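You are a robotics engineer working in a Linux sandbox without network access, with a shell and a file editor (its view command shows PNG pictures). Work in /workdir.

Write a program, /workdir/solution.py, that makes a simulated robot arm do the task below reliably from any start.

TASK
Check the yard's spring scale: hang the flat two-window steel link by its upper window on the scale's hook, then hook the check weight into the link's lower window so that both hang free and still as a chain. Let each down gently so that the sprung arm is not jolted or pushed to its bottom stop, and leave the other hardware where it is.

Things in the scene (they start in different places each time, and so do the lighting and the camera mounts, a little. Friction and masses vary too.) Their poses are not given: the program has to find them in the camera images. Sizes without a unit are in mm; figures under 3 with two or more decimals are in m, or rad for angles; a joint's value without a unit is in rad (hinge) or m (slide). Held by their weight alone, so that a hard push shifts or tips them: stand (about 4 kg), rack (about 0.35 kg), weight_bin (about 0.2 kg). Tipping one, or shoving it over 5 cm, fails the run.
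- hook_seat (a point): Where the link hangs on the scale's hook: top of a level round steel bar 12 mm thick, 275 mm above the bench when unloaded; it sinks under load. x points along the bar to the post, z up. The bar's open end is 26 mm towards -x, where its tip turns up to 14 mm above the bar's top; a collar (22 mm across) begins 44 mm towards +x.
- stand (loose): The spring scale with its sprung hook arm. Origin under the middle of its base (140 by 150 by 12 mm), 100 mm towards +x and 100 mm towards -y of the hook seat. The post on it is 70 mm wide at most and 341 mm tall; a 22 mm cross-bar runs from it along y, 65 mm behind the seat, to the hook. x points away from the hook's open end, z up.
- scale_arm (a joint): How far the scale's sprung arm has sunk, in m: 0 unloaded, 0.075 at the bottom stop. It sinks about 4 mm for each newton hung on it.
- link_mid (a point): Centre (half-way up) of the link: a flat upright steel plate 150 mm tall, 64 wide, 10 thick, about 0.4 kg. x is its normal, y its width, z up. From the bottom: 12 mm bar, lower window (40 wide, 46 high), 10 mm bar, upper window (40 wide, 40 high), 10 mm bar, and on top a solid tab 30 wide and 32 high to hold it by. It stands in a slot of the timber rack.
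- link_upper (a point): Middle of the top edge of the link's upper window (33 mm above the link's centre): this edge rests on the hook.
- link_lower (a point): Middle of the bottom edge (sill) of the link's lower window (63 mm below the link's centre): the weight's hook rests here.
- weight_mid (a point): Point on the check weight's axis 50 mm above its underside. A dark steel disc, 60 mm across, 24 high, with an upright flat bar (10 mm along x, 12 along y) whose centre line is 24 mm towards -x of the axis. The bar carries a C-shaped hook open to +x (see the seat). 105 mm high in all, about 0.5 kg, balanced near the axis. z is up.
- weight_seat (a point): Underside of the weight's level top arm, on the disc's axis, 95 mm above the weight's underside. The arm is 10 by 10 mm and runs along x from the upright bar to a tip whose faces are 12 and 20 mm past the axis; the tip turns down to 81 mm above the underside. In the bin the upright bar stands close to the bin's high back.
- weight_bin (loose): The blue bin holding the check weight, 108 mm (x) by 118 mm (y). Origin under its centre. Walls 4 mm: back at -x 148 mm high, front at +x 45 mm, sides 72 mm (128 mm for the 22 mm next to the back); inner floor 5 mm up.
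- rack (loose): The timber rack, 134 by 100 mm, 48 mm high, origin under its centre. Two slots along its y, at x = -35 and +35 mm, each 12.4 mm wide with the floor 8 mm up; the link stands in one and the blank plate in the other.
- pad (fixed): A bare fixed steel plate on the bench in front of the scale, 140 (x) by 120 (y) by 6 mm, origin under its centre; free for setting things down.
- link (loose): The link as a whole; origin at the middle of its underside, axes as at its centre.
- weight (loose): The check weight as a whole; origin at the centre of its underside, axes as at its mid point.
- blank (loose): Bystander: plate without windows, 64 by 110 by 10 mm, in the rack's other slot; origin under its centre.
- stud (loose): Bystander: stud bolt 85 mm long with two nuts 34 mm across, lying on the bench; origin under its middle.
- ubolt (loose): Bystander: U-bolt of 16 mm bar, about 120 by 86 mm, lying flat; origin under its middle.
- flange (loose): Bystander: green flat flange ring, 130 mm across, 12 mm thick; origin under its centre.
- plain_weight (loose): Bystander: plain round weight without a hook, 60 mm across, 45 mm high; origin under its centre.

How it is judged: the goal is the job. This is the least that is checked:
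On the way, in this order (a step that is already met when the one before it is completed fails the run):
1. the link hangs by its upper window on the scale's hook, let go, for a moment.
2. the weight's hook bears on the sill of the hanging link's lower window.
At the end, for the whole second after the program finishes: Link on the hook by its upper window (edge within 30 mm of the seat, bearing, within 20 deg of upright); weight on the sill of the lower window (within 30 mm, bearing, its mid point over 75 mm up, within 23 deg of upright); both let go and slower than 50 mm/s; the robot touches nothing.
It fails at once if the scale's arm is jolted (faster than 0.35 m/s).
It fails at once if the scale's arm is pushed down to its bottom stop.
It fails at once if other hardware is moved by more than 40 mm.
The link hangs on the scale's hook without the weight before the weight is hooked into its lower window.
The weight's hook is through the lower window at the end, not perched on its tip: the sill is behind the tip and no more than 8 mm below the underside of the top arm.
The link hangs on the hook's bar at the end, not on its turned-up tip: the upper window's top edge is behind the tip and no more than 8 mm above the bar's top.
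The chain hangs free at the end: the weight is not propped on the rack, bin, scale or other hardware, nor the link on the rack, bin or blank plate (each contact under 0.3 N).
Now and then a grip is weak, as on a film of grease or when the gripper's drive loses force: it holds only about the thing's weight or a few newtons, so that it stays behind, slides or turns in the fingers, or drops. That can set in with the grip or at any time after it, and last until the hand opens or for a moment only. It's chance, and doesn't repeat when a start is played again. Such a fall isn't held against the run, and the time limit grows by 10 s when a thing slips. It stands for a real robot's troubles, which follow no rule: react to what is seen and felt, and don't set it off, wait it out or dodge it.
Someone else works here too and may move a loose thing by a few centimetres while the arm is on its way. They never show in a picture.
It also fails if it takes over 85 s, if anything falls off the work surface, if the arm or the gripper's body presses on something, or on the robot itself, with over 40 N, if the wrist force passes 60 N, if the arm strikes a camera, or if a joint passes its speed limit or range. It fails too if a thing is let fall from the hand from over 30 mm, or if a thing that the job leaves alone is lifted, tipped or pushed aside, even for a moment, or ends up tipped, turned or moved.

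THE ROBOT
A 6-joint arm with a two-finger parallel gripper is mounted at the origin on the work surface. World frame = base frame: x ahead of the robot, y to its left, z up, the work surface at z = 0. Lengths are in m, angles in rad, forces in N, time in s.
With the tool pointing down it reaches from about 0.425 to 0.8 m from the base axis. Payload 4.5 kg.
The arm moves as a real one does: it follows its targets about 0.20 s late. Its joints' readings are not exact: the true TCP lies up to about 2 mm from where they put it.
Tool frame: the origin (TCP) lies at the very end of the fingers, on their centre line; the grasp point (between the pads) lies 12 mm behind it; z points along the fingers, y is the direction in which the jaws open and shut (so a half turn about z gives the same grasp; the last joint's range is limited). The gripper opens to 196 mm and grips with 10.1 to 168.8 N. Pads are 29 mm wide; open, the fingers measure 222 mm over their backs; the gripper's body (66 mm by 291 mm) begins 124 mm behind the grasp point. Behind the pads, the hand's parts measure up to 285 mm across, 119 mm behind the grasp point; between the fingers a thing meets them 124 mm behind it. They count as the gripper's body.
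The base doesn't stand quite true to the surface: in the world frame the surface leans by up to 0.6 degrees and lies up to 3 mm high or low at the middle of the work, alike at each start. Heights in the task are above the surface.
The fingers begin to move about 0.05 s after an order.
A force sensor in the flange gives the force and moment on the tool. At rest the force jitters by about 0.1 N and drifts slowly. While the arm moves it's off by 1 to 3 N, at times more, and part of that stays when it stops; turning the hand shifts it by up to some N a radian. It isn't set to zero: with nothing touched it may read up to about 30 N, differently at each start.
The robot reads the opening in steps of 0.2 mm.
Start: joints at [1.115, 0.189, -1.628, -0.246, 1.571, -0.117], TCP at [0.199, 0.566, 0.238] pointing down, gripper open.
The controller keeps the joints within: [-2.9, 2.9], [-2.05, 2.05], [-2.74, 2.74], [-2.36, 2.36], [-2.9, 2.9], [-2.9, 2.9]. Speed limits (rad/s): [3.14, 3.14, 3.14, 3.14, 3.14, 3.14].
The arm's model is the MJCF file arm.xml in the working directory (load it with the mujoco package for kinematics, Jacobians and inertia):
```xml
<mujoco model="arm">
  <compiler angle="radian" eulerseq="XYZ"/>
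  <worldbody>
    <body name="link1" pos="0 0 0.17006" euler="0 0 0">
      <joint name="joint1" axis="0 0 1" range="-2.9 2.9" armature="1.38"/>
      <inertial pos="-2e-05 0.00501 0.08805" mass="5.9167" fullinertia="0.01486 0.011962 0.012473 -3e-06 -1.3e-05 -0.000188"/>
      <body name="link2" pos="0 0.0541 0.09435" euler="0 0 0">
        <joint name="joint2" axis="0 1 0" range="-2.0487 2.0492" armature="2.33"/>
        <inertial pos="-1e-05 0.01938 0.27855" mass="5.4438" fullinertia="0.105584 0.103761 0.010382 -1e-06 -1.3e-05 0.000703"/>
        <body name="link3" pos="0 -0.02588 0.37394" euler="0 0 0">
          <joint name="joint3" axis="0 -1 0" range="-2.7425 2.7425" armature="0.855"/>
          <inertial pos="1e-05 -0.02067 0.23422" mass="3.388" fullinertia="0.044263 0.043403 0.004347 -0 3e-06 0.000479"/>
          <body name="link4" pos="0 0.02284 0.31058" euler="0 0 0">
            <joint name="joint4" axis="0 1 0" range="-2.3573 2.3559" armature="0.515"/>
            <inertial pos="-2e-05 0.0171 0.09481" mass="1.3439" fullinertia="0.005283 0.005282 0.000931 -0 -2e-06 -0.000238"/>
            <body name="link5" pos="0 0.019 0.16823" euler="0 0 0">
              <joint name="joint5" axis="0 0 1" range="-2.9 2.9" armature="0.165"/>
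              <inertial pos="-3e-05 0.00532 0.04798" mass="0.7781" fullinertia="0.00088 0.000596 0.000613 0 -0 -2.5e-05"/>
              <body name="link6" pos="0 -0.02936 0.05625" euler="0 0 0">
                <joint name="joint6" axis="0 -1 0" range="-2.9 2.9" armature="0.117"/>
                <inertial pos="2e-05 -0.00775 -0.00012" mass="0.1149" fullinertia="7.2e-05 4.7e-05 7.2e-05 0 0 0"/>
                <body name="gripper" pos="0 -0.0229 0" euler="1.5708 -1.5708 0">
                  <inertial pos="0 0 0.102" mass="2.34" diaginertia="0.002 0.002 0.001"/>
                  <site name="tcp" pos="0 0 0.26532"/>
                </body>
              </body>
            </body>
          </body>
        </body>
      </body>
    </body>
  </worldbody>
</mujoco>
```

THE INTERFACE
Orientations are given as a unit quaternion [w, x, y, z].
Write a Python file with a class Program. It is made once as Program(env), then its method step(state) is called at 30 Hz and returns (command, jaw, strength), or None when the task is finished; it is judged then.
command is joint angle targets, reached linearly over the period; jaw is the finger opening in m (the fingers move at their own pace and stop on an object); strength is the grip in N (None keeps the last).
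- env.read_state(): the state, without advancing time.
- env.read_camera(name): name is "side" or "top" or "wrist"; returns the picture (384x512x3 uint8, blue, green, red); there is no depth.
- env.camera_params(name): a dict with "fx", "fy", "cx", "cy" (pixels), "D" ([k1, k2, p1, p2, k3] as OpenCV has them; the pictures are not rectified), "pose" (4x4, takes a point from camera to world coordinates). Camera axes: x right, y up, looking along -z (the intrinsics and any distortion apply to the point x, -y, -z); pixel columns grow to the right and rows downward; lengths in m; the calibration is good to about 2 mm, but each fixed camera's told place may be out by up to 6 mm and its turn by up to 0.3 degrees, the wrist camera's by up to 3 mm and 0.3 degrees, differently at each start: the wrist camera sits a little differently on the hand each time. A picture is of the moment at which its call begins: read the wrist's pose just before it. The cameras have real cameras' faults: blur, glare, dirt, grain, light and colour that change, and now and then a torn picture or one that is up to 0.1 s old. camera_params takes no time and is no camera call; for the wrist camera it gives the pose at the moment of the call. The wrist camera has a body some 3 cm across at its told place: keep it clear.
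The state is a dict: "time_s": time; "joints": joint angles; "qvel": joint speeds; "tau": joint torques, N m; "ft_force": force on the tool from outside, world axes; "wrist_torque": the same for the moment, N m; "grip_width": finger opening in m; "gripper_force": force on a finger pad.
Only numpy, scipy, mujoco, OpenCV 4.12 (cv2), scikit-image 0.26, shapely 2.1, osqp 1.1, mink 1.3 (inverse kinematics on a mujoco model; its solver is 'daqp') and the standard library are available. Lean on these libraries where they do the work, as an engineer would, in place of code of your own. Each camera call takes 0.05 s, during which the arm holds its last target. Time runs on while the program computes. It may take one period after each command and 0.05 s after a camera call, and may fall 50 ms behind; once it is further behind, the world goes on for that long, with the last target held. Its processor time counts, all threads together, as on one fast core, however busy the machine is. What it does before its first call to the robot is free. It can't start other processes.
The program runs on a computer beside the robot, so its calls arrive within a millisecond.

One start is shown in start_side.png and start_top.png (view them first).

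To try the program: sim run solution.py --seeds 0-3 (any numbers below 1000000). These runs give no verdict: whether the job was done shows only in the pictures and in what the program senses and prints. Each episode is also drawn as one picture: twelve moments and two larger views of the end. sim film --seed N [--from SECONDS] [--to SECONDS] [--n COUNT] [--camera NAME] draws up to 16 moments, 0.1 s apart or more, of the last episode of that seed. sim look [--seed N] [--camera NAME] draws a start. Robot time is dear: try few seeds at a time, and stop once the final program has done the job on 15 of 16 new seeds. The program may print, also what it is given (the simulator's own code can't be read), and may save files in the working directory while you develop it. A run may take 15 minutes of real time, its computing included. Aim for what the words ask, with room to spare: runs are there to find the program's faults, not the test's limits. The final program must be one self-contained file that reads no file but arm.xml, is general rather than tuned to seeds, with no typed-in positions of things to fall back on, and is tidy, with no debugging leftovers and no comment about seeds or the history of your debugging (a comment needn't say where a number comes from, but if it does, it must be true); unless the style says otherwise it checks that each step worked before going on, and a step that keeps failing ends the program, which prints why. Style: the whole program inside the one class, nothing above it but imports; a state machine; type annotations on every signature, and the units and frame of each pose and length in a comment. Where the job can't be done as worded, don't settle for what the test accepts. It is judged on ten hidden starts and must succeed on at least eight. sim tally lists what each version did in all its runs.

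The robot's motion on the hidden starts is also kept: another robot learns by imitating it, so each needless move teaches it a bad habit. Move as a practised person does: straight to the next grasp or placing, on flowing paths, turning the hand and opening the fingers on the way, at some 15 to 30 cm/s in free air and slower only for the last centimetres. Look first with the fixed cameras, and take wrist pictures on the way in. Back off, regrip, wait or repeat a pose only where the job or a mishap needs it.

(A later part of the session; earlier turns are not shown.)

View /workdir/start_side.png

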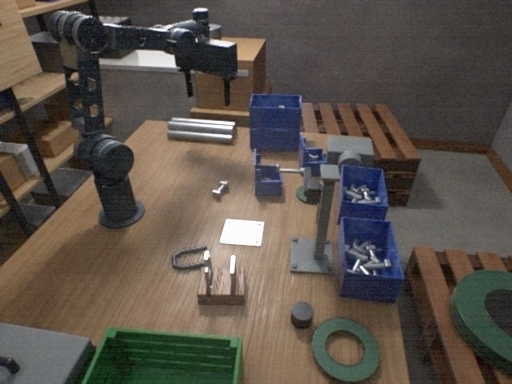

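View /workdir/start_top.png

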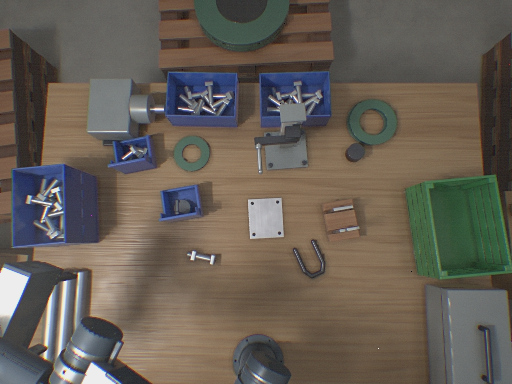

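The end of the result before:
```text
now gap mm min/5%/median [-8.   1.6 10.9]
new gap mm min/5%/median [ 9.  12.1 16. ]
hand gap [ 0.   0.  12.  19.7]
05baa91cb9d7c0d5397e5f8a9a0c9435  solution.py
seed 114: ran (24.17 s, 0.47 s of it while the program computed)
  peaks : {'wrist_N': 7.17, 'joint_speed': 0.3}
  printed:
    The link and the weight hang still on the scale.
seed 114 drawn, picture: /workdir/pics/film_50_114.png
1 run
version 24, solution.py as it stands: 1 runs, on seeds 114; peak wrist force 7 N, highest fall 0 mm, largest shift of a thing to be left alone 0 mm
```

```bash
cd /workdir; md5sum solution.py; grep -n "def " solution.py; cat dev/binpath.py; sed -n '/def _fetch_weight/,/^    def _[a-z_]*(self.*/p' solution.py; sed -n '/def _clearance/,/^    def /p' solution.py
```

```bash
cd /workdir; cat src/0_head.py src/1_main.py
```

```bash
cd /workdir; cat src/2_moves.py; ls dev
```

```text
05baa91cb9d7c0d5397e5f8a9a0c9435  solution.py
74:    def __init__(self, env: Any) -> None:
98:    def step(self, state: dict) -> Command | None:
106:    def _run(self) -> Motion:
130:    def _survey(self) -> State:
143:    def _fetch_link(self) -> State:
148:    def _hang_link(self) -> State:
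150:        def see(view: SimpleNamespace) -> bool:
159:    def _seat_link(self) -> State:
167:    def _fetch_weight(self) -> State:
177:    def _set_down(self) -> State:
197:    def _regrip(self) -> State:
209:    def _hook_weight(self) -> State:
211:        def weight_at(back: float, up: float) -> np.ndarray:
215:        def see(view: SimpleNamespace) -> bool:
232:    def _check_chain(self) -> State:
248:    def _recover(self) -> State:
263:    def _grip_again(self) -> State:
278:    def _rehang(self) -> State:
289:    def _seek(self) -> State:
301:    def _pick_up(self) -> State:
303:        def see(view: SimpleNamespace) -> bool:
330:    def _home_in(self, goal: Callable[[float], np.ndarray], far: float, near: float,
353:    def _pick(self, grasp: Grasp, far: float, near: float,
356:        def above(height: float) -> np.ndarray:
369:    def _lift(self, *way_up: np.ndarray) -> State:
376:    def _weak_grip(self) -> bool:
380:    def _over_origin(self) -> bool:
384:    def _hang(self, hand_at: Callable[[float, float], np.ndarray]) -> Motion:
413:    def _swing_upright(self) -> Motion:
426:    def _close(self, grasp: Grasp) -> Motion:
445:    def _note_held(self, pose: np.ndarray) -> None:
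450:    def _release(self) -> Motion:
461:    def _touch_down(self) -> Motion:
474:    def _pad_hand(self) -> np.ndarray:
489:    def _link_at(self, back: float, up: float) -> np.ndarray:
493:    def _under_link(self) -> np.ndarray:
499:    def _fitting(self, *grasps: Grasp) -> Grasp:
512:    def _clearance(self, hand: np.ndarray) -> float:
522:    def _swung(self, turn: float) -> np.ndarray:
526:    def _gripping(self, grasp: Grasp, pose: np.ndarray | None = None) -> np.ndarray:
531:    def _carrying(self, pose: np.ndarray) -> np.ndarray:
537:    def _move(self, goal: np.ndarray, speed: float, short: float = 0.0) -> Motion:
550:    def _travel(self, goal: np.ndarray) -> Motion:
561:    def _withdraw(self, back: float, up: float) -> Motion:
565:    def _leave_scale(self) -> Motion:
571:    def _climb(self, goal: np.ndarray, height: float) -> Motion:
579:    def _settle(self, within: float = 0.001) -> Motion:
586:    def _tick(self, count: int = 1) -> Motion:
602:    def _guard(self) -> None:
606:    def _halt(self) -> None:
611:    def _hand(self) -> np.ndarray:
616:    def _solve(self, pose: np.ndarray, rounds: int, stride: float) -> np.ndarray:
625:    def _reachable(self, pose: np.ndarray) -> bool:
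633:    def _look(self, camera: str, mask_hand: bool = True) -> SimpleNamespace:
640:    def _calibrate_wrist(self) -> None:
650:    def _spot(self, top: SimpleNamespace, side: SimpleNamespace, shape: str,
669:    def _slot_vote(self, view: SimpleNamespace, rack: np.ndarray) -> float:
678:    def _match(self, view: SimpleNamespace, shape: str, guess: np.ndarray, span: Sequence[float],
691:    def _locate(self, view: SimpleNamespace, name: str, guess: np.ndarray, span: Sequence[float],
700:    def _level(self, name: str, height: float) -> np.ndarray:
705:    def _see_racked_link(self, view: SimpleNamespace) -> bool:
710:    def _see_hook(self, view: SimpleNamespace) -> bool:
720:    def _has_sunk(self, view: SimpleNamespace, name: str, load: float) -> bool:
726:    def _see_binned_weight(self, view: SimpleNamespace) -> bool:
738:    def _see_crooked_link(self, view: SimpleNamespace) -> bool:
751:    def _check_scale(self, view: SimpleNamespace) -> None:
761:    def _hanging(self, name: str) -> np.ndarray:
769:    def _see_hanging(self, view: SimpleNamespace, name: str, span: float) -> bool:
773:    def _find_lost(self, view: SimpleNamespace) -> str:
798:    def _sight_tilt(self) -> None:
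805:    def _check_grip(self, view: SimpleNamespace) -> bool:
826:    def _view(self, camera: str, image: np.ndarray, params: dict, hand: np.ndarray,
856:    def _project(view: SimpleNamespace, points: np.ndarray) -> np.ndarray:
862:    def _sample(image: np.ndarray, pixels: np.ndarray) -> np.ndarray:
866:    def _outline(self, view: SimpleNamespace, name: str, pose: np.ndarray,
894:    def _support(self, view: SimpleNamespace, name: str, pose: np.ndarray, behind: Sequence[str] = ()) -> float:
903:    def _search(self, view: SimpleNamespace, name: str, guess: np.ndarray, span: Sequence[float], cell: float,
934:    def _refine(self, view: SimpleNamespace, name: str, guess: np.ndarray, slack: Sequence[float],
969:    def _make_shapes(cls) -> dict[str, SimpleNamespace]:
996:    def _shape(pitch: float, boxes: Sequence = (), rods: Sequence = (), rings: Sequence = ()) -> SimpleNamespace:
1002:        def spread(length: float) -> np.ndarray:
1033:    def _finger_shape(cls, opening: float) -> SimpleNamespace:
1042:    def _hand_boxes(opening: float) -> np.ndarray:
1052:    def _frame(x: float = 0, y: float = 0, z: float = 0, roll: float = 0, pitch: float = 0,
1061:    def _apply(pose: np.ndarray, points: np.ndarray) -> np.ndarray:
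1066:    def _turned(cls, pose: np.ndarray, turn: float) -> np.ndarray:
1073:    def _between(cls, start: np.ndarray, end: np.ndarray, share: float) -> np.ndarray:
1084:    def _near(a: np.ndarray, b: np.ndarray, distance: float, angle: float) -> bool:
1090:    def _yaw(pose: np.ndarray) -> float:
1095:    def _raised(cls, pose: np.ndarray, height: float) -> np.ndarray:
1100:    def _pitch(pose: np.ndarray) -> float:
from ld import *
rng=np.random.default_rng(0)
for mode in('now','new'):
    G=[]
    for k in range(400):
        g=rng.choice([-1,1]);B=p._frame(rng.uniform(.47,.53),g*rng.uniform(.25,.3),0,yaw=rng.uniform(-.33,.33));W=B@p._frame(rng.uniform(-.017,-.012),rng.uniform(-.018,.018),.005,yaw=rng.uniform(-.2,.2))
        U=p._raised(W,.095)
        if mode=='now':U[:2,3]=(U[:2,3]+2*B[:2,3])/3;U=U@p._frame(.01)
        else:U[:2,3]=p._apply(B,np.array([.028,0,0]))[:2]
        O=p._frame(rng.uniform(.5,.53),rng.uniform(-.04,.04),.096);way=[p._raised(W,.015),U,O];F=p._frame(roll=np.pi)
        X=np.array([(np.linalg.inv(B)@p._between(a@F,b@F,t))[:3,3] for a,b in zip(way,way[1:]) for t in np.linspace(0,1,40)])[10:]
        gap=1
        for b in p.shapes['bin'].boxes:
            x=X[X[:,2]<b[2,1]+.005][:,:2]
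            if len(x):gap=min(gap,np.linalg.norm(x-np.clip(x,b[:2,0],b[:2,1]),axis=1).min()-.03)
        G.append(gap*1000)
    print(mode,'gap mm min/5%/median',np.percentile(G,[0,5,50]))
    def _fetch_weight(self) -> State:
        """Take the weight by its top arm and lift it out of the bin, away from the walls."""
        self.job, self.link_upset = "weight", False
        if np.linalg.norm((self.pose["weight"] - self.pose["bin"])[:2, 3]) > 0.06:
            return "pick_up"
        yield from self._pick(self.ARM, 0.12, 0.078, self._see_binned_weight)
        lifted = self._raised(self.pose["weight"], 0.095)  # the weight clear of the bin's sides, world
        lifted[:2, 3] = (self.pose["bin"] @ self._frame(0.028))[:2, 3]  # and well ahead of their high rear ends
        return (yield from self._lift(self._raised(self.lead, 0.015), self._carrying(lifted)))

    def _set_down(self) -> State:
    def _clearance(self, hand: np.ndarray) -> float:
        """Gap (m) between the tall things and the hand, its camera and its wrist at a TCP pose (world)."""
        boxes = np.vstack([self._hand_boxes(self.TAB.opening),  # tool frame, m
                           [[(0.03, 0.095), (-0.02, 0.02), (-0.27, -0.228)],
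                            [(-0.045, 0.045), (-0.045, 0.045), (-0.38, -0.235)]]])
        tall = [("hook", "scale"), ("bin", "bin")] + ([("link", "link")] if self.job == "weight" else [])
        points = np.vstack([self._apply(np.linalg.inv(hand) @ self.pose[name], self.shapes[shape].points)
                            for name, shape in tall])[:, None]  # tool frame, m
        return float(np.linalg.norm(points - np.clip(points, boxes[..., 0], boxes[..., 1]), axis=2).min())

    def _swung(self, turn: float) -> np.ndarray:
```

```text
from collections import Counter, deque
from collections.abc import Callable, Generator, Sequence
from contextlib import suppress
from itertools import product
from types import SimpleNamespace
from typing import Any, NamedTuple

import cv2
import mink
import mujoco
import numpy as np
from scipy.spatial.transform import Rotation


class Program:
    """Hangs the link on the scale's hook, then hooks the check weight into the link.

    A state machine: each state is a generator that yields one command per period and returns the
    name of the next state. A failed check raises Mishap, which leads to the "recover" state.

    The weight is regripped on the pad: the bin's high back only admits a grip on its top arm, but
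    that arm has to be free to enter the link, with the hand leaning back from the scale's hook.

    Poses are 4x4 matrices. Lengths are in m and angles in rad unless a comment says mm. The things'
    own frames are those of the task; "hook" is the hook seat. self.pose holds them in the world frame.
    """

    class Mishap(Exception):
        """A step did not work."""

    class Grasp(NamedTuple):
        """A way to hold a thing, with the jaws closing along its y axis."""

        x: float  # of the TCP, in the thing's frame, m
        z: float  # of the TCP, in the thing's frame, m
        lean: float  # of the hand towards the thing's -x, rad
        width: float  # between the pads when holding, m
        opening: float  # between the pads when coming and going, m
        then: str  # the state that follows
        pinch: bool = False  # loose at first, so that a toppled thing swings upright

    Command = tuple[np.ndarray, float, float]  # joint targets (rad), jaw opening (m), grip (N)
    Motion = Generator[Command, None, None]
    State = Generator[Command, None, str]

    PERIOD = 1 / 30  # s
    DEADLINE = 82.0  # s
    TRIES = 4  # failures of one state that end the program
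    FAST, BRISK, SLOW, GENTLE, CREEP = 0.28, 0.17, 0.09, 0.045, 0.01  # TCP speeds, m/s
    TURN_RATE = 1.0  # of the hand, rad/s
    FIRM, LOOSE = 60.0, 10.1  # grips, N
    BUMP = 12.0  # change of wrist force that counts as a collision, N
    SEARCH_POINTS = 90  # edge points per pose in a grid search
    SURE, SEEN, CONFIRMED = 0.55, 0.45, 0.28  # least edge support of a thing anywhere, nearby, and where last known
    TURNS = np.linspace(-0.27, 0.27, 7)  # headings tried about a thing's last known one, rad

    BENCH_SLOPE = 0.0085  # rise of the bench along world y, m/m, measured by touch
    # Heights above the underside of their thing or the bench, m.
    SEAT_HEIGHT, SLOT_FLOOR, BIN_FLOOR, PAD_TOP = 0.275, 0.008, 0.005, 0.006
    LINK_EDGE, LINK_SILL, WEIGHT_SEAT = 0.108, 0.012, 0.095
    # Ways in which a fallen thing comes to rest: height of its origin above the bench (m) and pitch (rad).
    RESTS = {"link": ((0.007, 1.57), (0.005, 1.38), (0.005, 1.18), (0.003, 0)), "weight": ((0.003, 0), (0.032, -1.57))}
    HANG_AT = -0.003  # the link's place on the bar, hook frame x, m
    ENTRY = {"link": 0.0215, "weight": 0.026}  # height above the first touch that centres a tip in its window, m
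    PLAY = {"link": 0.006, "weight": 0.009}  # slip in the fingers that the window still forgives, m
    SPRING = 250.0  # of the scale's arm, N/m
    LOAD = {"link": 3.9, "weight": 4.9}  # N

    TAB = Grasp(x=0.0, z=0.125, lean=0.0, width=0.030, opening=0.056, then="hang_link")
    ARM = Grasp(x=0.007, z=0.084, lean=0.17, width=0.010, opening=0.030, then="set_down")
    BAR = Grasp(x=-0.031, z=0.077, lean=0.30, width=0.012, opening=0.030, then="hook_weight")
    PINCH = {"link": TAB._replace(z=0.151, pinch=True), "weight": ARM._replace(x=0.004, z=0.104, pinch=True)}

    def __init__(self, env: Any) -> None:
        cv2.setNumThreads(1)
        self.env = env
        self.arm = mink.Configuration(mujoco.MjModel.from_xml_path("arm.xml"))
        self.reach = mink.FrameTask("tcp", "site", position_cost=1.0, orientation_cost=0.3, lm_damping=1e-4)
        self.limits = [mink.ConfigurationLimit(self.arm.model, min_distance_from_limits=0.02)]
        self.shapes = self._make_shapes()
        self.blend = np.hanning(13)[1:-1]  # rounds the path's corners and its changes of speed
        self.trail: deque[np.ndarray] = deque(maxlen=len(self.blend))  # recent joint solutions, rad
        self.lead = np.eye(4)  # TCP pose that runs ahead of the arm along the path, world
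        self.mount_fix = np.eye(4)  # correction of the wrist camera's told pose, tool frame
        self.pose: dict[str, np.ndarray] = {}  # last known poses, world
        self.grasp: Program.Grasp | None = None  # the grasp now held
        self.in_hand = np.eye(4)  # pose of the held thing, tool frame
        self.pivot = np.zeros(3)  # middle of the pads' contact, in the held thing's frame, m
        self.way_up: list[np.ndarray] = []  # TCP poses from the last grasp up into free air, world
        self.tare: np.ndarray | None = None  # wrist force when a guarded move began, world, N
        self.jaw, self.strength = self.TAB.opening, self.FIRM
        self.job = "link"  # the thing to be hung next
        self.link_upset = False  # whether the link no longer hangs as it was left
        self.lifts: deque[float] = deque(maxlen=10)  # recent upward wrist forces, N
        self.sensed: dict = {}
        self.machine = self._run()

    def step(self, state: dict) -> Command | None:
        """The command for this period, or None once the job is done or given up."""
        self.sensed = state
        if state["time_s"] > self.DEADLINE:
            print("Giving up: out of time before the chain hung still.")
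            return None
        return next(self.machine, None)

    def _run(self) -> Motion:
        """Run the states until the job is done or one of them keeps failing."""
        states = {"survey": self._survey, "fetch_link": self._fetch_link, "hang_link": self._hang_link,
                  "seat_link": self._seat_link, "fetch_weight": self._fetch_weight, "set_down": self._set_down,
                  "regrip": self._regrip, "hook_weight": self._hook_weight, "check_chain": self._check_chain,
                  "recover": self._recover, "grip_again": self._grip_again, "rehang": self._rehang,
                  "seek": self._seek, "pick_up": self._pick_up}
        failures: Counter[str] = Counter()
        self._halt()
        state = "survey"
        while state != "done":
            try:
                state = yield from states[state]()
            except self.Mishap as mishap:
                failures[state] += 1
                if failures[state] >= self.TRIES:
                    print(f"Giving up, {state} failed {self.TRIES} times: {mishap}.")
                    return
                print(f"{state}: {mishap}.")
                state = "recover"
        print("The link and the weight hang still on the scale.")

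    # ------------------------------------------------------------------ states

    def _survey(self) -> State:
        """Find the things with the fixed cameras and calibrate the wrist camera on the fingers."""
        self._calibrate_wrist()
        top, side = self._look("top"), self._look("side")
        for name, shape, height in (("bin", "bin", 0), ("hook", "scale", self.SEAT_HEIGHT), ("pad", "pad", 0)):
            self.pose[name], _ = self._spot(top, side, shape, height)
        self.pose["rack"], rack_from_side = self._spot(top, side, "full_rack", 0)
        vote = self._slot_vote(top, self.pose["rack"]) + self._slot_vote(side, rack_from_side)
        self.pose["link"] = self.pose["rack"] @ self._frame(np.copysign(0.035, vote), 0, self.SLOT_FLOOR)
        self.pose["weight"] = self._raised(self.pose["bin"], self.BIN_FLOOR)
        yield from self._tick()
        return "fetch_link"

    def _fetch_link(self) -> State:
        """Take the link by its tab and draw it out of the rack."""
        yield from self._pick(self._fitting(self.TAB), 0.085, 0.045, self._see_racked_link)
        return (yield from self._lift(self._raised(self.lead, 0.055)))

    def _hang_link(self) -> State:
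        """Carry the link to the scale and line its upper window up with the hook."""
        def see(view: SimpleNamespace) -> bool:
            if not self.grasp.pinch:
                self._check_grip(view)
            return self._see_hook(view)

        yield from self._climb(self._link_at(0.08, 0), 0.27)
        yield from self._home_in(lambda back: self._link_at(back, self.ENTRY["link"]), 0.08, 0.052, see)
        return "seat_link"

    def _seat_link(self) -> State:
        """Bring the link over the hook's seat, let it down and see that the scale's arm stays sunk."""
        yield from self._hang(self._link_at)
        yield from self._withdraw(0.06, 0.025)
        if not any(self._has_sunk(self._look("wrist"), "hook", self.LOAD["link"]) for _ in range(3)):
            raise self.Mishap("the link is not on the hook")
        return "fetch_weight"

    def _fetch_weight(self) -> State:
        """Take the weight by its top arm and lift it out of the bin, away from the walls."""
        self.job, self.link_upset = "weight", False
        if np.linalg.norm((self.pose["weight"] - self.pose["bin"])[:2, 3]) > 0.06:
            return "pick_up"
        yield from self._pick(self.ARM, 0.12, 0.078, self._see_binned_weight)
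        lifted = self._raised(self.pose["weight"], 0.095)  # the weight clear of the bin's sides, world
        lifted[:2, 3] = (self.pose["bin"] @ self._frame(0.028))[:2, 3]  # and well ahead of their high rear ends
        return (yield from self._lift(self._raised(self.lead, 0.015), self._carrying(lifted)))

    def _set_down(self) -> State:
        """Stand the weight on the pad."""
        over = self._raised(self._pad_hand(), 0.09)  # TCP, world
        if np.linalg.norm((over - self.lead)[:2, 3]) > 0.12:
            yield from self._move(over, self.FAST, short=0.06)
        yield from self._move(self._raised(over, -0.04), self.FAST)
        view = self._look("wrist")
        self._check_grip(view)
        self._check_scale(view)
        self._locate(view, "pad", self._level("pad", 0), (0.008, 0.008), [0])
        down = self._pad_hand()  # TCP, world
        self._guard()
        yield from self._move(self._raised(down, 0.02), self.BRISK)
        yield from self._move(self._raised(down, 0.002), self.SLOW)
        yield from self._settle(0.003)
        yield from self._touch_down()
        yield from self._release()
        self.pose["weight"] = self._level("weight", self.PAD_TOP)
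        return "rehang" if self.link_upset else "regrip"

    def _regrip(self) -> State:
        """Slide the open fingers back along the weight and take it by its upright bar."""
        for _ in range(self.TRIES):
            yield from self._move(self._gripping(self.BAR), self.SLOW)
            yield from self._settle(0.004)
            if self._locate(self._look("wrist"), "weight", self.pose["weight"], (0.014, 0.008), self.TURNS[2:-2]):
                self.pose["weight"] = self._level("weight", self.PAD_TOP)
                if self._near(self._gripping(self.BAR), self.lead, 0.004, 0.12):
                    yield from self._close(self.BAR)
                    return (yield from self._lift(self._raised(self.lead, 0.02)))
        raise self.Mishap("the weight is not where it was put down")

    def _hook_weight(self) -> State:
        """Pass the weight's tip through the lower window and let the weight down on the sill."""
        def weight_at(back: float, up: float) -> np.ndarray:
            """TCP pose (world) that holds the weight `back` m before and `up` m above where it meets the sill."""
            return self._carrying(self._under_link() @ self._frame(-back, 0, up))

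        def see(view: SimpleNamespace) -> bool:
            if self._check_grip(view) or self._weak_grip():
                raise self.Mishap("the weight is not firm in the fingers")
            self.link_upset = False
            self._check_scale(view)
            if self.link_upset:
                raise self.Mishap("the scale has been shifted")
            self.link_upset = not (self._see_hanging(view, "link", 0.016)
                                   and self._near(self.pose["link"], self._hanging("link"), 0.02, 0.2))
            return not self.link_upset

        yield from self._move(weight_at(0.07, self.ENTRY["weight"]), self.BRISK, short=0.015)
        yield from self._home_in(lambda back: weight_at(back, self.ENTRY["weight"]), 0.06, 0.04, see, self.GENTLE)
        yield from self._hang(weight_at)
        yield from self._withdraw(0.065, 0.015)
        return "check_chain"

    def _check_chain(self) -> State:
        """See that the weight has drawn the link down, and watch it until it hangs still."""
        yield from self._settle(0.003)
        track: deque[np.ndarray] = deque(maxlen=4)  # of the disc's top over half a swing, world, m
        misses = 0
        while True:
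            view = self._look("wrist")
            if (track or self._has_sunk(view, "link", self.LOAD["weight"])) and self._see_hanging(view, "weight", 0.03):
                misses = 0
                track.append(self._apply(self.pose["weight"], np.array([0, 0, 0.024])))
                if len(track) == track.maxlen and np.hypot(*np.ptp(track, axis=0)[:2]) < 0.004:
                    return "done"
            elif (misses := misses + 1) > 12:
                raise self.Mishap("the weight does not hang under the link")
            yield from self._tick(3)

    def _recover(self) -> State:
        """After a mishap, carry on with what is in the hand, or back the empty hand off for a look."""
        self.tare = None
        if "link" not in self.pose:
            yield from self._tick(3)
            return "survey"
        if self.grasp and self._weak_grip() and self._over_origin():
            return "grip_again"
        if self.grasp:
            return "hang_link" if self.job == "link" else "set_down"
        self.jaw = max(self.jaw, (self.TAB if self.job == "link" else self.ARM).opening)
        yield from self._leave_scale()
        yield from self._move(self._raised(self.lead, max(0.0, 0.21 - self.lead[2, 3])), self.BRISK)
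        return "seek"

    def _grip_again(self) -> State:
        """Put a weakly held thing back where it stood, open the fingers and take it anew."""
        grasp, way_up, stood = self.grasp, self.way_up, self.pose[self.job]  # poses: world
        with suppress(self.Mishap):  # a thing that has slid touches down early
            self._guard()
            yield from self._move(way_up[0], self.SLOW)
            yield from self._tick(6)
            yield from self._settle(0.002)
        if not self.grasp:
            return "recover"
        yield from self._release()
        self.pose[self.job] = stood
        yield from self._close(grasp)
        return (yield from self._lift(*way_up[1:]))

    def _rehang(self) -> State:
        """Take a link that has been upset on the hook by its tab again and lift it off the bar."""
        self.job = "link"
        self.pose["link"] = self._hanging("link")
        yield from self._move(self._raised(self.lead, 0.035), self.BRISK)
        yield from self._leave_scale()
        yield from self._climb(self.lead, 0.33)
        yield from self._pick(self.TAB, 0.07, 0.04, self._see_crooked_link)
        yield from self._move(self._raised(self.lead, 0.025), self.GENTLE)
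        return "seat_link"

    def _seek(self) -> State:
        """Look where the thing in work has got to, about the place where it was last known."""
        x, y = self.pose[self.job][:2, 3]  # world, m
        heading = self._yaw(self.lead @ self._frame(roll=np.pi))
        lookout = self._frame(x, y, max(0.21, self.lead[2, 3]), np.pi, -0.1, heading)  # TCP, world
        for back in (0.05, 0.08, 0.11):  # along the tool's -x, m
            if self._clearance(lookout @ self._frame(-back)) > 0.04:
                break
        yield from self._move(lookout @ self._frame(-back), self.BRISK)
        yield from self._settle()
        return self._find_lost(self._look("wrist"))

    def _pick_up(self) -> State:
        """Pick a thing off the bench or the pad, whether it stands or has toppled."""
        def see(view: SimpleNamespace) -> bool:
            return self._locate(view, self.job, self.pose[self.job], (0.04, 0.04), self.TURNS)

        pose = self.pose[self.job]
        if self.job == "link" and np.cos(self._yaw(pose) - np.arctan2(pose[1, 3], pose[0, 3])) < -0.6:
            pose = pose @ self._frame(yaw=np.pi)  # the link's faces are alike; this spares the wrist a half turn
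        pitch = self._pitch(pose) if abs(self._pitch(pose)) > 0.12 else 0.0
        self.pose[self.job] = self._frame(*pose[:3, 3], 0, pitch, self._yaw(pose))
        if abs(pitch) < 0.5:
            grasps = [self.TAB] if self.job == "link" else [self.BAR, self.ARM]
            yield from self._pick(self._fitting(*grasps), 0.085, 0.045, see)
            yield from self._lift(self._raised(self.lead, 0.02))
        else:
            yield from self._pick(self._fitting(self.PINCH[self.job]._replace(lean=pitch)), 0.10, 0.06, see)
            yield from self._swing_upright()
        yield from self._leave_scale()
        if self.job == "weight" and np.linalg.norm((self.lead - self.pose["pad"])[:2, 3]) > 0.08:
            yield from self._climb(self.lead, 0.18)
        if self.job == "link" and self.grasp.pinch:
            yield from self._climb(self.lead, 0.3)
            yield from self._move(self._link_at(0.13, self.ENTRY["link"]), self.FAST)
            yield from self._settle(0.003)
            self._sight_tilt()
        return self.grasp.then
```

```text
    # ------------------------------------------------------------------ handling

    def _home_in(self, goal: Callable[[float], np.ndarray], far: float, near: float,
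                 see: Callable[[SimpleNamespace], bool], speed: float = FAST) -> Motion:
        """Approach from goal(far) to goal(near), looking on the way until two pictures agree.

        goal gives the TCP pose (world) for a stand-off in m; see updates self.pose from a picture.
        """
        yield from self._move(goal(far), speed)
        sighted = False
        for _ in range(7):
            aim = goal(near)  # TCP, world, as believed before this picture
            if see(self._look("wrist")):
                if sighted and self._near(goal(near), aim, 0.007, 0.3):
                    if not self._near(goal(near), self.lead, 0.003, 0.1):
                        yield from self._move(goal(near), self.SLOW)
                    return
                sighted = True
                if not self._near(goal(near), aim, 0.025, 0.5):
                    yield from self._move(goal(far), self.BRISK)
                yield from self._move(goal(near), self.SLOW)
            else:
                yield from self._tick(2)
        raise self.Mishap("the wrist camera does not show the target")

    def _pick(self, grasp: Grasp, far: float, near: float,
              see: Callable[[SimpleNamespace], bool]) -> Motion:
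        """Come down on a thing and grip it. far, near: stand-offs for looking, along the fingers, m."""
        def above(height: float) -> np.ndarray:
            """TCP pose (world) on a slope from behind, from where the fingers do not hide the thing."""
            return self._gripping(grasp) @ self._frame((near - height) * (1 + grasp.x / 0.04), 0, -height)

        self.jaw = self.TAB.opening
        yield from self._travel(above(far))
        yield from self._home_in(above, far, near, see)
        self.jaw = grasp.opening
        self._guard()
        yield from self._move(self._gripping(grasp), self.SLOW)
        yield from self._settle(0.003)
        yield from self._close(grasp)

    def _lift(self, *way_up: np.ndarray) -> State:
        """Raise the thing just gripped through TCP poses (world); returns the state that its grasp is for."""
        self.way_up = [self.lead, *way_up]
        for pose in way_up:
            yield from self._move(pose, self.BRISK)
        return self.grasp.then

    def _weak_grip(self) -> bool:
        """Whether the pads press with far less than the ordered force."""
        return self.sensed["gripper_force"] < 0.5 * self.strength

    def _over_origin(self) -> bool:
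        """Whether the hand is still right above the place where it took the thing."""
        return bool(self.way_up) and np.linalg.norm((self._hand() - self.way_up[0])[:2, 3]) < 0.005

    def _hang(self, hand_at: Callable[[float, float], np.ndarray]) -> Motion:
        """Thread the held thing on, lower it until the scale's spring carries it, and let go.

        hand_at(back, up): TCP pose (world) `back` m before and `up` m above the first touch.
        """
        load, entry = self.LOAD[self.job], self.ENTRY[self.job]  # N; m along world z
        try:
            self._guard()
            yield from self._move(hand_at(0, entry), self.SLOW)
            yield from self._move(hand_at(0, 0.004), self.GENTLE)
            free = np.median(self.lifts)  # upward force before the touch, N
            yield from self._move(hand_at(0, -load / self.SPRING), self.GENTLE)
            for _ in range(2):
                yield from self._settle()
                borne = np.mean(list(self.lifts)[-3:]) - free
                if abs(borne - load) < 0.65 * load:
                    break
                trim = np.clip((borne - load) / self.SPRING, -0.01, 0.02)  # m
                yield from self._move(self._raised(self.lead, trim), self.GENTLE)
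            else:
                raise self.Mishap(f"the scale does not take the {self.job}'s load")
        except self.Mishap:
            self.tare = None
            if self.grasp:
                yield from self._move(self._raised(self.lead, (hand_at(0, entry) - self.lead)[2, 3]), self.SLOW)
                yield from self._move(hand_at(0.07, entry), self.SLOW)
            raise
        yield from self._release()

    def _swing_upright(self) -> Motion:
        """Raise a pinched thing about its foot as one raises a ladder, lift it and tighten the grip."""
        foot = self.pose[self.job][:3, 3]  # world, m
        start, reach = self.lead, self.lead[:3, 3] - foot  # world, m
        for angle in np.linspace(0.2, 1.4, 7):
            shift = reach * (np.cos(angle) - 1) + (0, 0, np.linalg.norm(reach) * np.sin(angle))
            yield from self._move(self._frame(*shift) @ start, self.BRISK)
        yield from self._move(self._raised(self.lead, 0.025), self.SLOW)
        yield from self._settle()
        self.strength = self.FIRM
        yield from self._tick(4)
        self._note_held(self._swung(-self._pitch(self._hand() @ self.in_hand)))

    def _close(self, grasp: Grasp) -> Motion:
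        """Shut the fingers, check the width held and note how the thing sits in the hand."""
        self.tare, self.way_up = None, []
        self.jaw, self.strength = 0.0, self.LOOSE if grasp.pinch else self.FIRM
        yield from self._tick(5)
        for _ in range(20):
            before = self.sensed["grip_width"]
            yield from self._tick(2)
            if before - self.sensed["grip_width"] < 0.0005:
                break
        if abs(self.sensed["grip_width"] - grasp.width) > 0.004:
            raise self.Mishap(f"the fingers missed the {self.job}")
        self.grasp = grasp
        self._note_held(self.pose[self.job])
        points = self.shapes["tab" if self.job == "link" else "weight"].points
        x, _, z = self._apply(self.in_hand, points).T  # tool frame, m
        beyond_pads = np.maximum(np.abs(x) - 0.0145, z)
        self.pivot = points[beyond_pads <= max(0.0, beyond_pads.min())].mean(0) * (1, 0, 1)

    def _note_held(self, pose: np.ndarray) -> None:
        """Note the held thing's pose (world) in the tool frame; the flat pads centre it and square it."""
        held = np.linalg.inv(self._hand()) @ pose
        self.in_hand = self._frame(held[0, 3], 0, held[2, 3], np.pi, np.arctan2(-held[2, 0], held[0, 0]))

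    def _release(self) -> Motion:
        """Open the fingers and note where the thing was left."""
        grasp, self.grasp, self.tare = self.grasp, None, None
        self.pose[self.job] = self._hand() @ self.in_hand
        self.jaw = grasp.opening
        for _ in range(30):
            yield from self._tick()
            if self.sensed["grip_width"] > grasp.width + 0.004:
                return
        raise self.Mishap("the fingers do not open")

    def _touch_down(self) -> Motion:
        """Lower the held thing until the surface takes its weight."""
        free = []  # upward forces before the touch, N
        for _ in range(60):
            self.lead = self._raised(self.lead, -self.CREEP * self.PERIOD)
            yield from self._tick()
            if len(free) < 6:
                free.append(self.sensed["ft_force"][2])
            elif self.sensed["ft_force"][2] > np.mean(free) + 3:
                self._halt()
                return
        raise self.Mishap("the weight does not touch down")

    def _pad_hand(self) -> np.ndarray:
        """TCP pose (world) that stands the held weight on the pad, as near the link and facing it as can be.

        The hand has to stay clear of the hook, and the arm has to reach the leaning grasp there.
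        """
        lean = np.arctan2(self.in_hand[2, 0], self.in_hand[0, 0])
        tilt = lean - np.clip(lean, 0, self.BAR.lean)  # left to the weight if it has turned in the fingers
        for along, turn in product((0.032, 0.012, -0.01), (0, 0.2, 0.4, 0.6, 0.8, -0.8, 1.0, -1.0, -1.2)):
            point = self._apply(self.pose["pad"], np.array([along, 0, self.PAD_TOP]))  # world, m
            spot = self._frame(*point, yaw=self._yaw(self.pose["hook"]) + turn)  # the weight, world
            hand = self._carrying(spot @ self._frame(z=0.03 * abs(np.sin(tilt)), pitch=tilt))
            if self._clearance(hand) > 0.012 and self._reachable(self._gripping(self.BAR, spot)):
                return hand
        raise self.Mishap("there is no room to regrip the weight on the pad")

    def _link_at(self, back: float, up: float) -> np.ndarray:
        """TCP pose (world) that holds the link `back` m before and `up` m above where it meets the hook's bar."""
        return self._carrying(self.pose["hook"] @ self._frame(self.HANG_AT - back, 0, up - self.LINK_EDGE))

    def _under_link(self) -> np.ndarray:
        """Pose (world) of the weight with its arm on the sill, were the link hanging plumb."""
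        edge = self._apply(self.pose["link"], np.array([0, 0, self.LINK_EDGE]))  # world, m
        drop = self.LINK_EDGE - self.LINK_SILL + self.WEIGHT_SEAT
        return self._frame(*edge, yaw=self._yaw(self.pose["link"])) @ self._frame(0.001, 0, -drop)

    def _fitting(self, *grasps: Grasp) -> Grasp:
        """One of the grasps, leant as little further as is needed to be within reach and clear of things."""
        for extra, grasp in product((0, 0.15, -0.15, 0.3, -0.3, 0.45), grasps):
            if grasp is self.BAR and extra:
                continue  # the hook and the arm's reach leave this lean no play
            grasp = grasp._replace(lean=grasp.lean + extra)
            if grasp.pinch:  # the fingers' lowest corner goes 2 mm past the grasp's middle
                grasp = grasp._replace(x=grasp.x + np.sign(grasp.lean) * (0.002 - 0.0145 * abs(np.sin(extra))))
            hand = self._gripping(grasp)  # TCP, world
            if min(map(self._clearance, (hand, hand @ self._frame(z=-0.06)))) > 0.01 and self._reachable(hand):
                return grasp
        raise self.Mishap(f"the hand cannot get at the {self.job}")

    def _clearance(self, hand: np.ndarray) -> float:
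        """Gap (m) between the tall things and the hand, its camera and its wrist at a TCP pose (world)."""
        boxes = np.vstack([self._hand_boxes(self.TAB.opening),  # tool frame, m
                           [[(0.03, 0.095), (-0.02, 0.02), (-0.27, -0.228)],
                            [(-0.045, 0.045), (-0.045, 0.045), (-0.38, -0.235)]]])
        tall = [("hook", "scale"), ("bin", "bin")] + ([("link", "link")] if self.job == "weight" else [])
        points = np.vstack([self._apply(np.linalg.inv(hand) @ self.pose[name], self.shapes[shape].points)
                            for name, shape in tall])[:, None]  # tool frame, m
        return float(np.linalg.norm(points - np.clip(points, boxes[..., 0], boxes[..., 1]), axis=2).min())

    def _swung(self, turn: float) -> np.ndarray:
        """Pose (world) of the held thing, were it turned by `turn` rad about the pads' contact."""
        return self._hand() @ self.in_hand @ self._frame(*self.pivot, pitch=turn) @ self._frame(*-self.pivot)

    def _gripping(self, grasp: Grasp, pose: np.ndarray | None = None) -> np.ndarray:
        """TCP pose (world) of a grasp on its thing at pose (world; by default where it was last known)."""
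        pose = self.pose[self.job] if pose is None else pose
        return pose @ self._frame(grasp.x, 0, grasp.z, np.pi, -grasp.lean)

    def _carrying(self, pose: np.ndarray) -> np.ndarray:
        """TCP pose (world) that brings the held thing to pose (world)."""
        return pose @ np.linalg.inv(self.in_hand)

    # ------------------------------------------------------------------ motion

    def _move(self, goal: np.ndarray, speed: float, short: float = 0.0) -> Motion:
        """Run the lead pose to goal (TCP, world), or to `short` m before it, without stopping the arm."""
        start = self.lead
        length = np.linalg.norm(goal[:3, 3] - start[:3, 3])  # m
        angle = Rotation.from_matrix(goal[:3, :3] @ start[:3, :3].T).magnitude()
        count = round(max(length / speed, angle / self.TURN_RATE) / self.PERIOD)
        for done in range(count):
            if length * (1 - done / count) < short:
                return
            self.lead = self._between(start, goal, (done + 1) / count)
            yield from self._tick()
        self.lead = goal

    def _travel(self, goal: np.ndarray) -> Motion:
        """Cross the bench to goal (TCP, world), passing in front of the scale's hook."""
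        gate = self._apply(self.pose["hook"], np.array([-0.11, 0, 0]))  # world, m
        start, passing, end = (np.arctan2(p[1], p[0]) for p in (self.lead[:3, 3], gate, goal[:3, 3]))
        if min(start, end) + 0.1 < passing < max(start, end) - 0.1:
            via = self._between(self.lead, goal, (passing - start) / (end - start))
            if np.hypot(*via[:2, 3]) > np.hypot(*gate[:2]):
                via[:2, 3] = gate[:2]
                yield from self._move(via, self.FAST)
        yield from self._move(goal, self.FAST)

    def _withdraw(self, back: float, up: float) -> Motion:
        """Draw the hand away from the scale along its hook, by `back` m and `up` m."""
        yield from self._move(self._frame(*-back * self.pose["hook"][:2, 0], up) @ self.lead, self.BRISK)

    def _leave_scale(self) -> Motion:
        """Draw the hand back if it is too close to the hook to rise."""
        ahead, aside, _ = self._apply(np.linalg.inv(self.pose["hook"]), self.lead[:3, 3])  # hook frame, m
        if ahead > -0.09 and abs(aside) < 0.15:
            yield from self._withdraw(ahead + 0.09, 0.01)

    def _climb(self, goal: np.ndarray, height: float) -> Motion:
        """Rise steeply to a TCP height (world, m), already edging towards goal (TCP, world)."""
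        rise = height - self.lead[2, 3]
        if rise > 0:
            way = goal[:2, 3] - self.lead[:2, 3]  # world, m
            way *= min(1.0, 0.3 * rise / (np.linalg.norm(way) + 1e-9))
            yield from self._move(self._frame(*way, rise) @ self.lead, self.FAST)

    def _settle(self, within: float = 0.001) -> Motion:
        """Let the arm catch up with the lead pose to `within` m."""
        for _ in range(25):
            if self._near(self._hand(), self.lead, within, 0.02):
                return
            yield from self._tick()

    def _tick(self, count: int = 1) -> Motion:
        """Follow the lead pose for some periods, watching the grip and the wrist force."""
        for _ in range(count):
            self.trail.append(self._solve(self.lead, 3, 0.025))
            yield np.average(self.trail, axis=0, weights=self.blend), self.jaw, self.strength
            self.lifts.append(self.sensed["ft_force"][2])
            if self.grasp and self.sensed["grip_width"] < self.grasp.width - 0.005:
                self.pose[self.job], self.grasp = self._hand() @ self.in_hand, None
                raise self.Mishap(f"the {self.job} slipped out of the fingers")
            if self.grasp and self._weak_grip() and self._over_origin():
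                self._halt()
                raise self.Mishap("the grip is weak")
            if self.tare is not None and np.linalg.norm(self.sensed["ft_force"] - self.tare) > self.BUMP:
                self._halt()
                raise self.Mishap("the hand met something")

    def _guard(self) -> None:
        """End the lift, if any, and from now on treat a change of wrist force as a collision."""
        self.tare, self.way_up = np.array(self.sensed["ft_force"]), []

    def _halt(self) -> None:
        """Drop the rest of the path and stay where the arm is."""
        self.lead = self._hand()
        self.trail.extend([np.array(self.sensed["joints"])] * len(self.blend))

    def _hand(self) -> np.ndarray:
        """Present TCP pose, world."""
        self.arm.update(np.array(self.sensed["joints"]))
        return self.arm.get_transform_frame_to_world("tcp", "site").as_matrix()

    def _solve(self, pose: np.ndarray, rounds: int, stride: float) -> np.ndarray:
        """Joint angles (rad) for a TCP pose (world), at most `stride` rad a round from the last solution."""
        self.arm.update(self.trail[-1])
        self.reach.set_target(mink.SE3.from_matrix(pose))
        for _ in range(rounds):
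            change = mink.solve_ik(self.arm, [self.reach], 1.0, "daqp", 1e-8, limits=self.limits)
            self.arm.integrate_inplace(change, min(1.0, stride / (np.abs(change).max() + 1e-9)))
        return self.arm.q

    def _reachable(self, pose: np.ndarray) -> bool:
        """Whether the arm reaches a TCP pose (world) with room left in every joint."""
        joints = self._solve(pose, 20, 0.25)
        return bool((self.arm.model.jnt_range[:, 1] - np.abs(joints)).min() > 0.06
                    and np.linalg.norm(self.reach.compute_error(self.arm)) < 0.001)

binpath.py
bp.py
cov.py
ed.py
ends.py
f_link.py
f_w.py
f_weak.py
fing.py
go.sh
kin.py
ld.py
m.py
probe0.py
probe1.py
sp.py
sv.py
t3.py
t4.py
t5.py
tri.py
tune.py
vt.py
vt2.py
wrap.py
z.py
```

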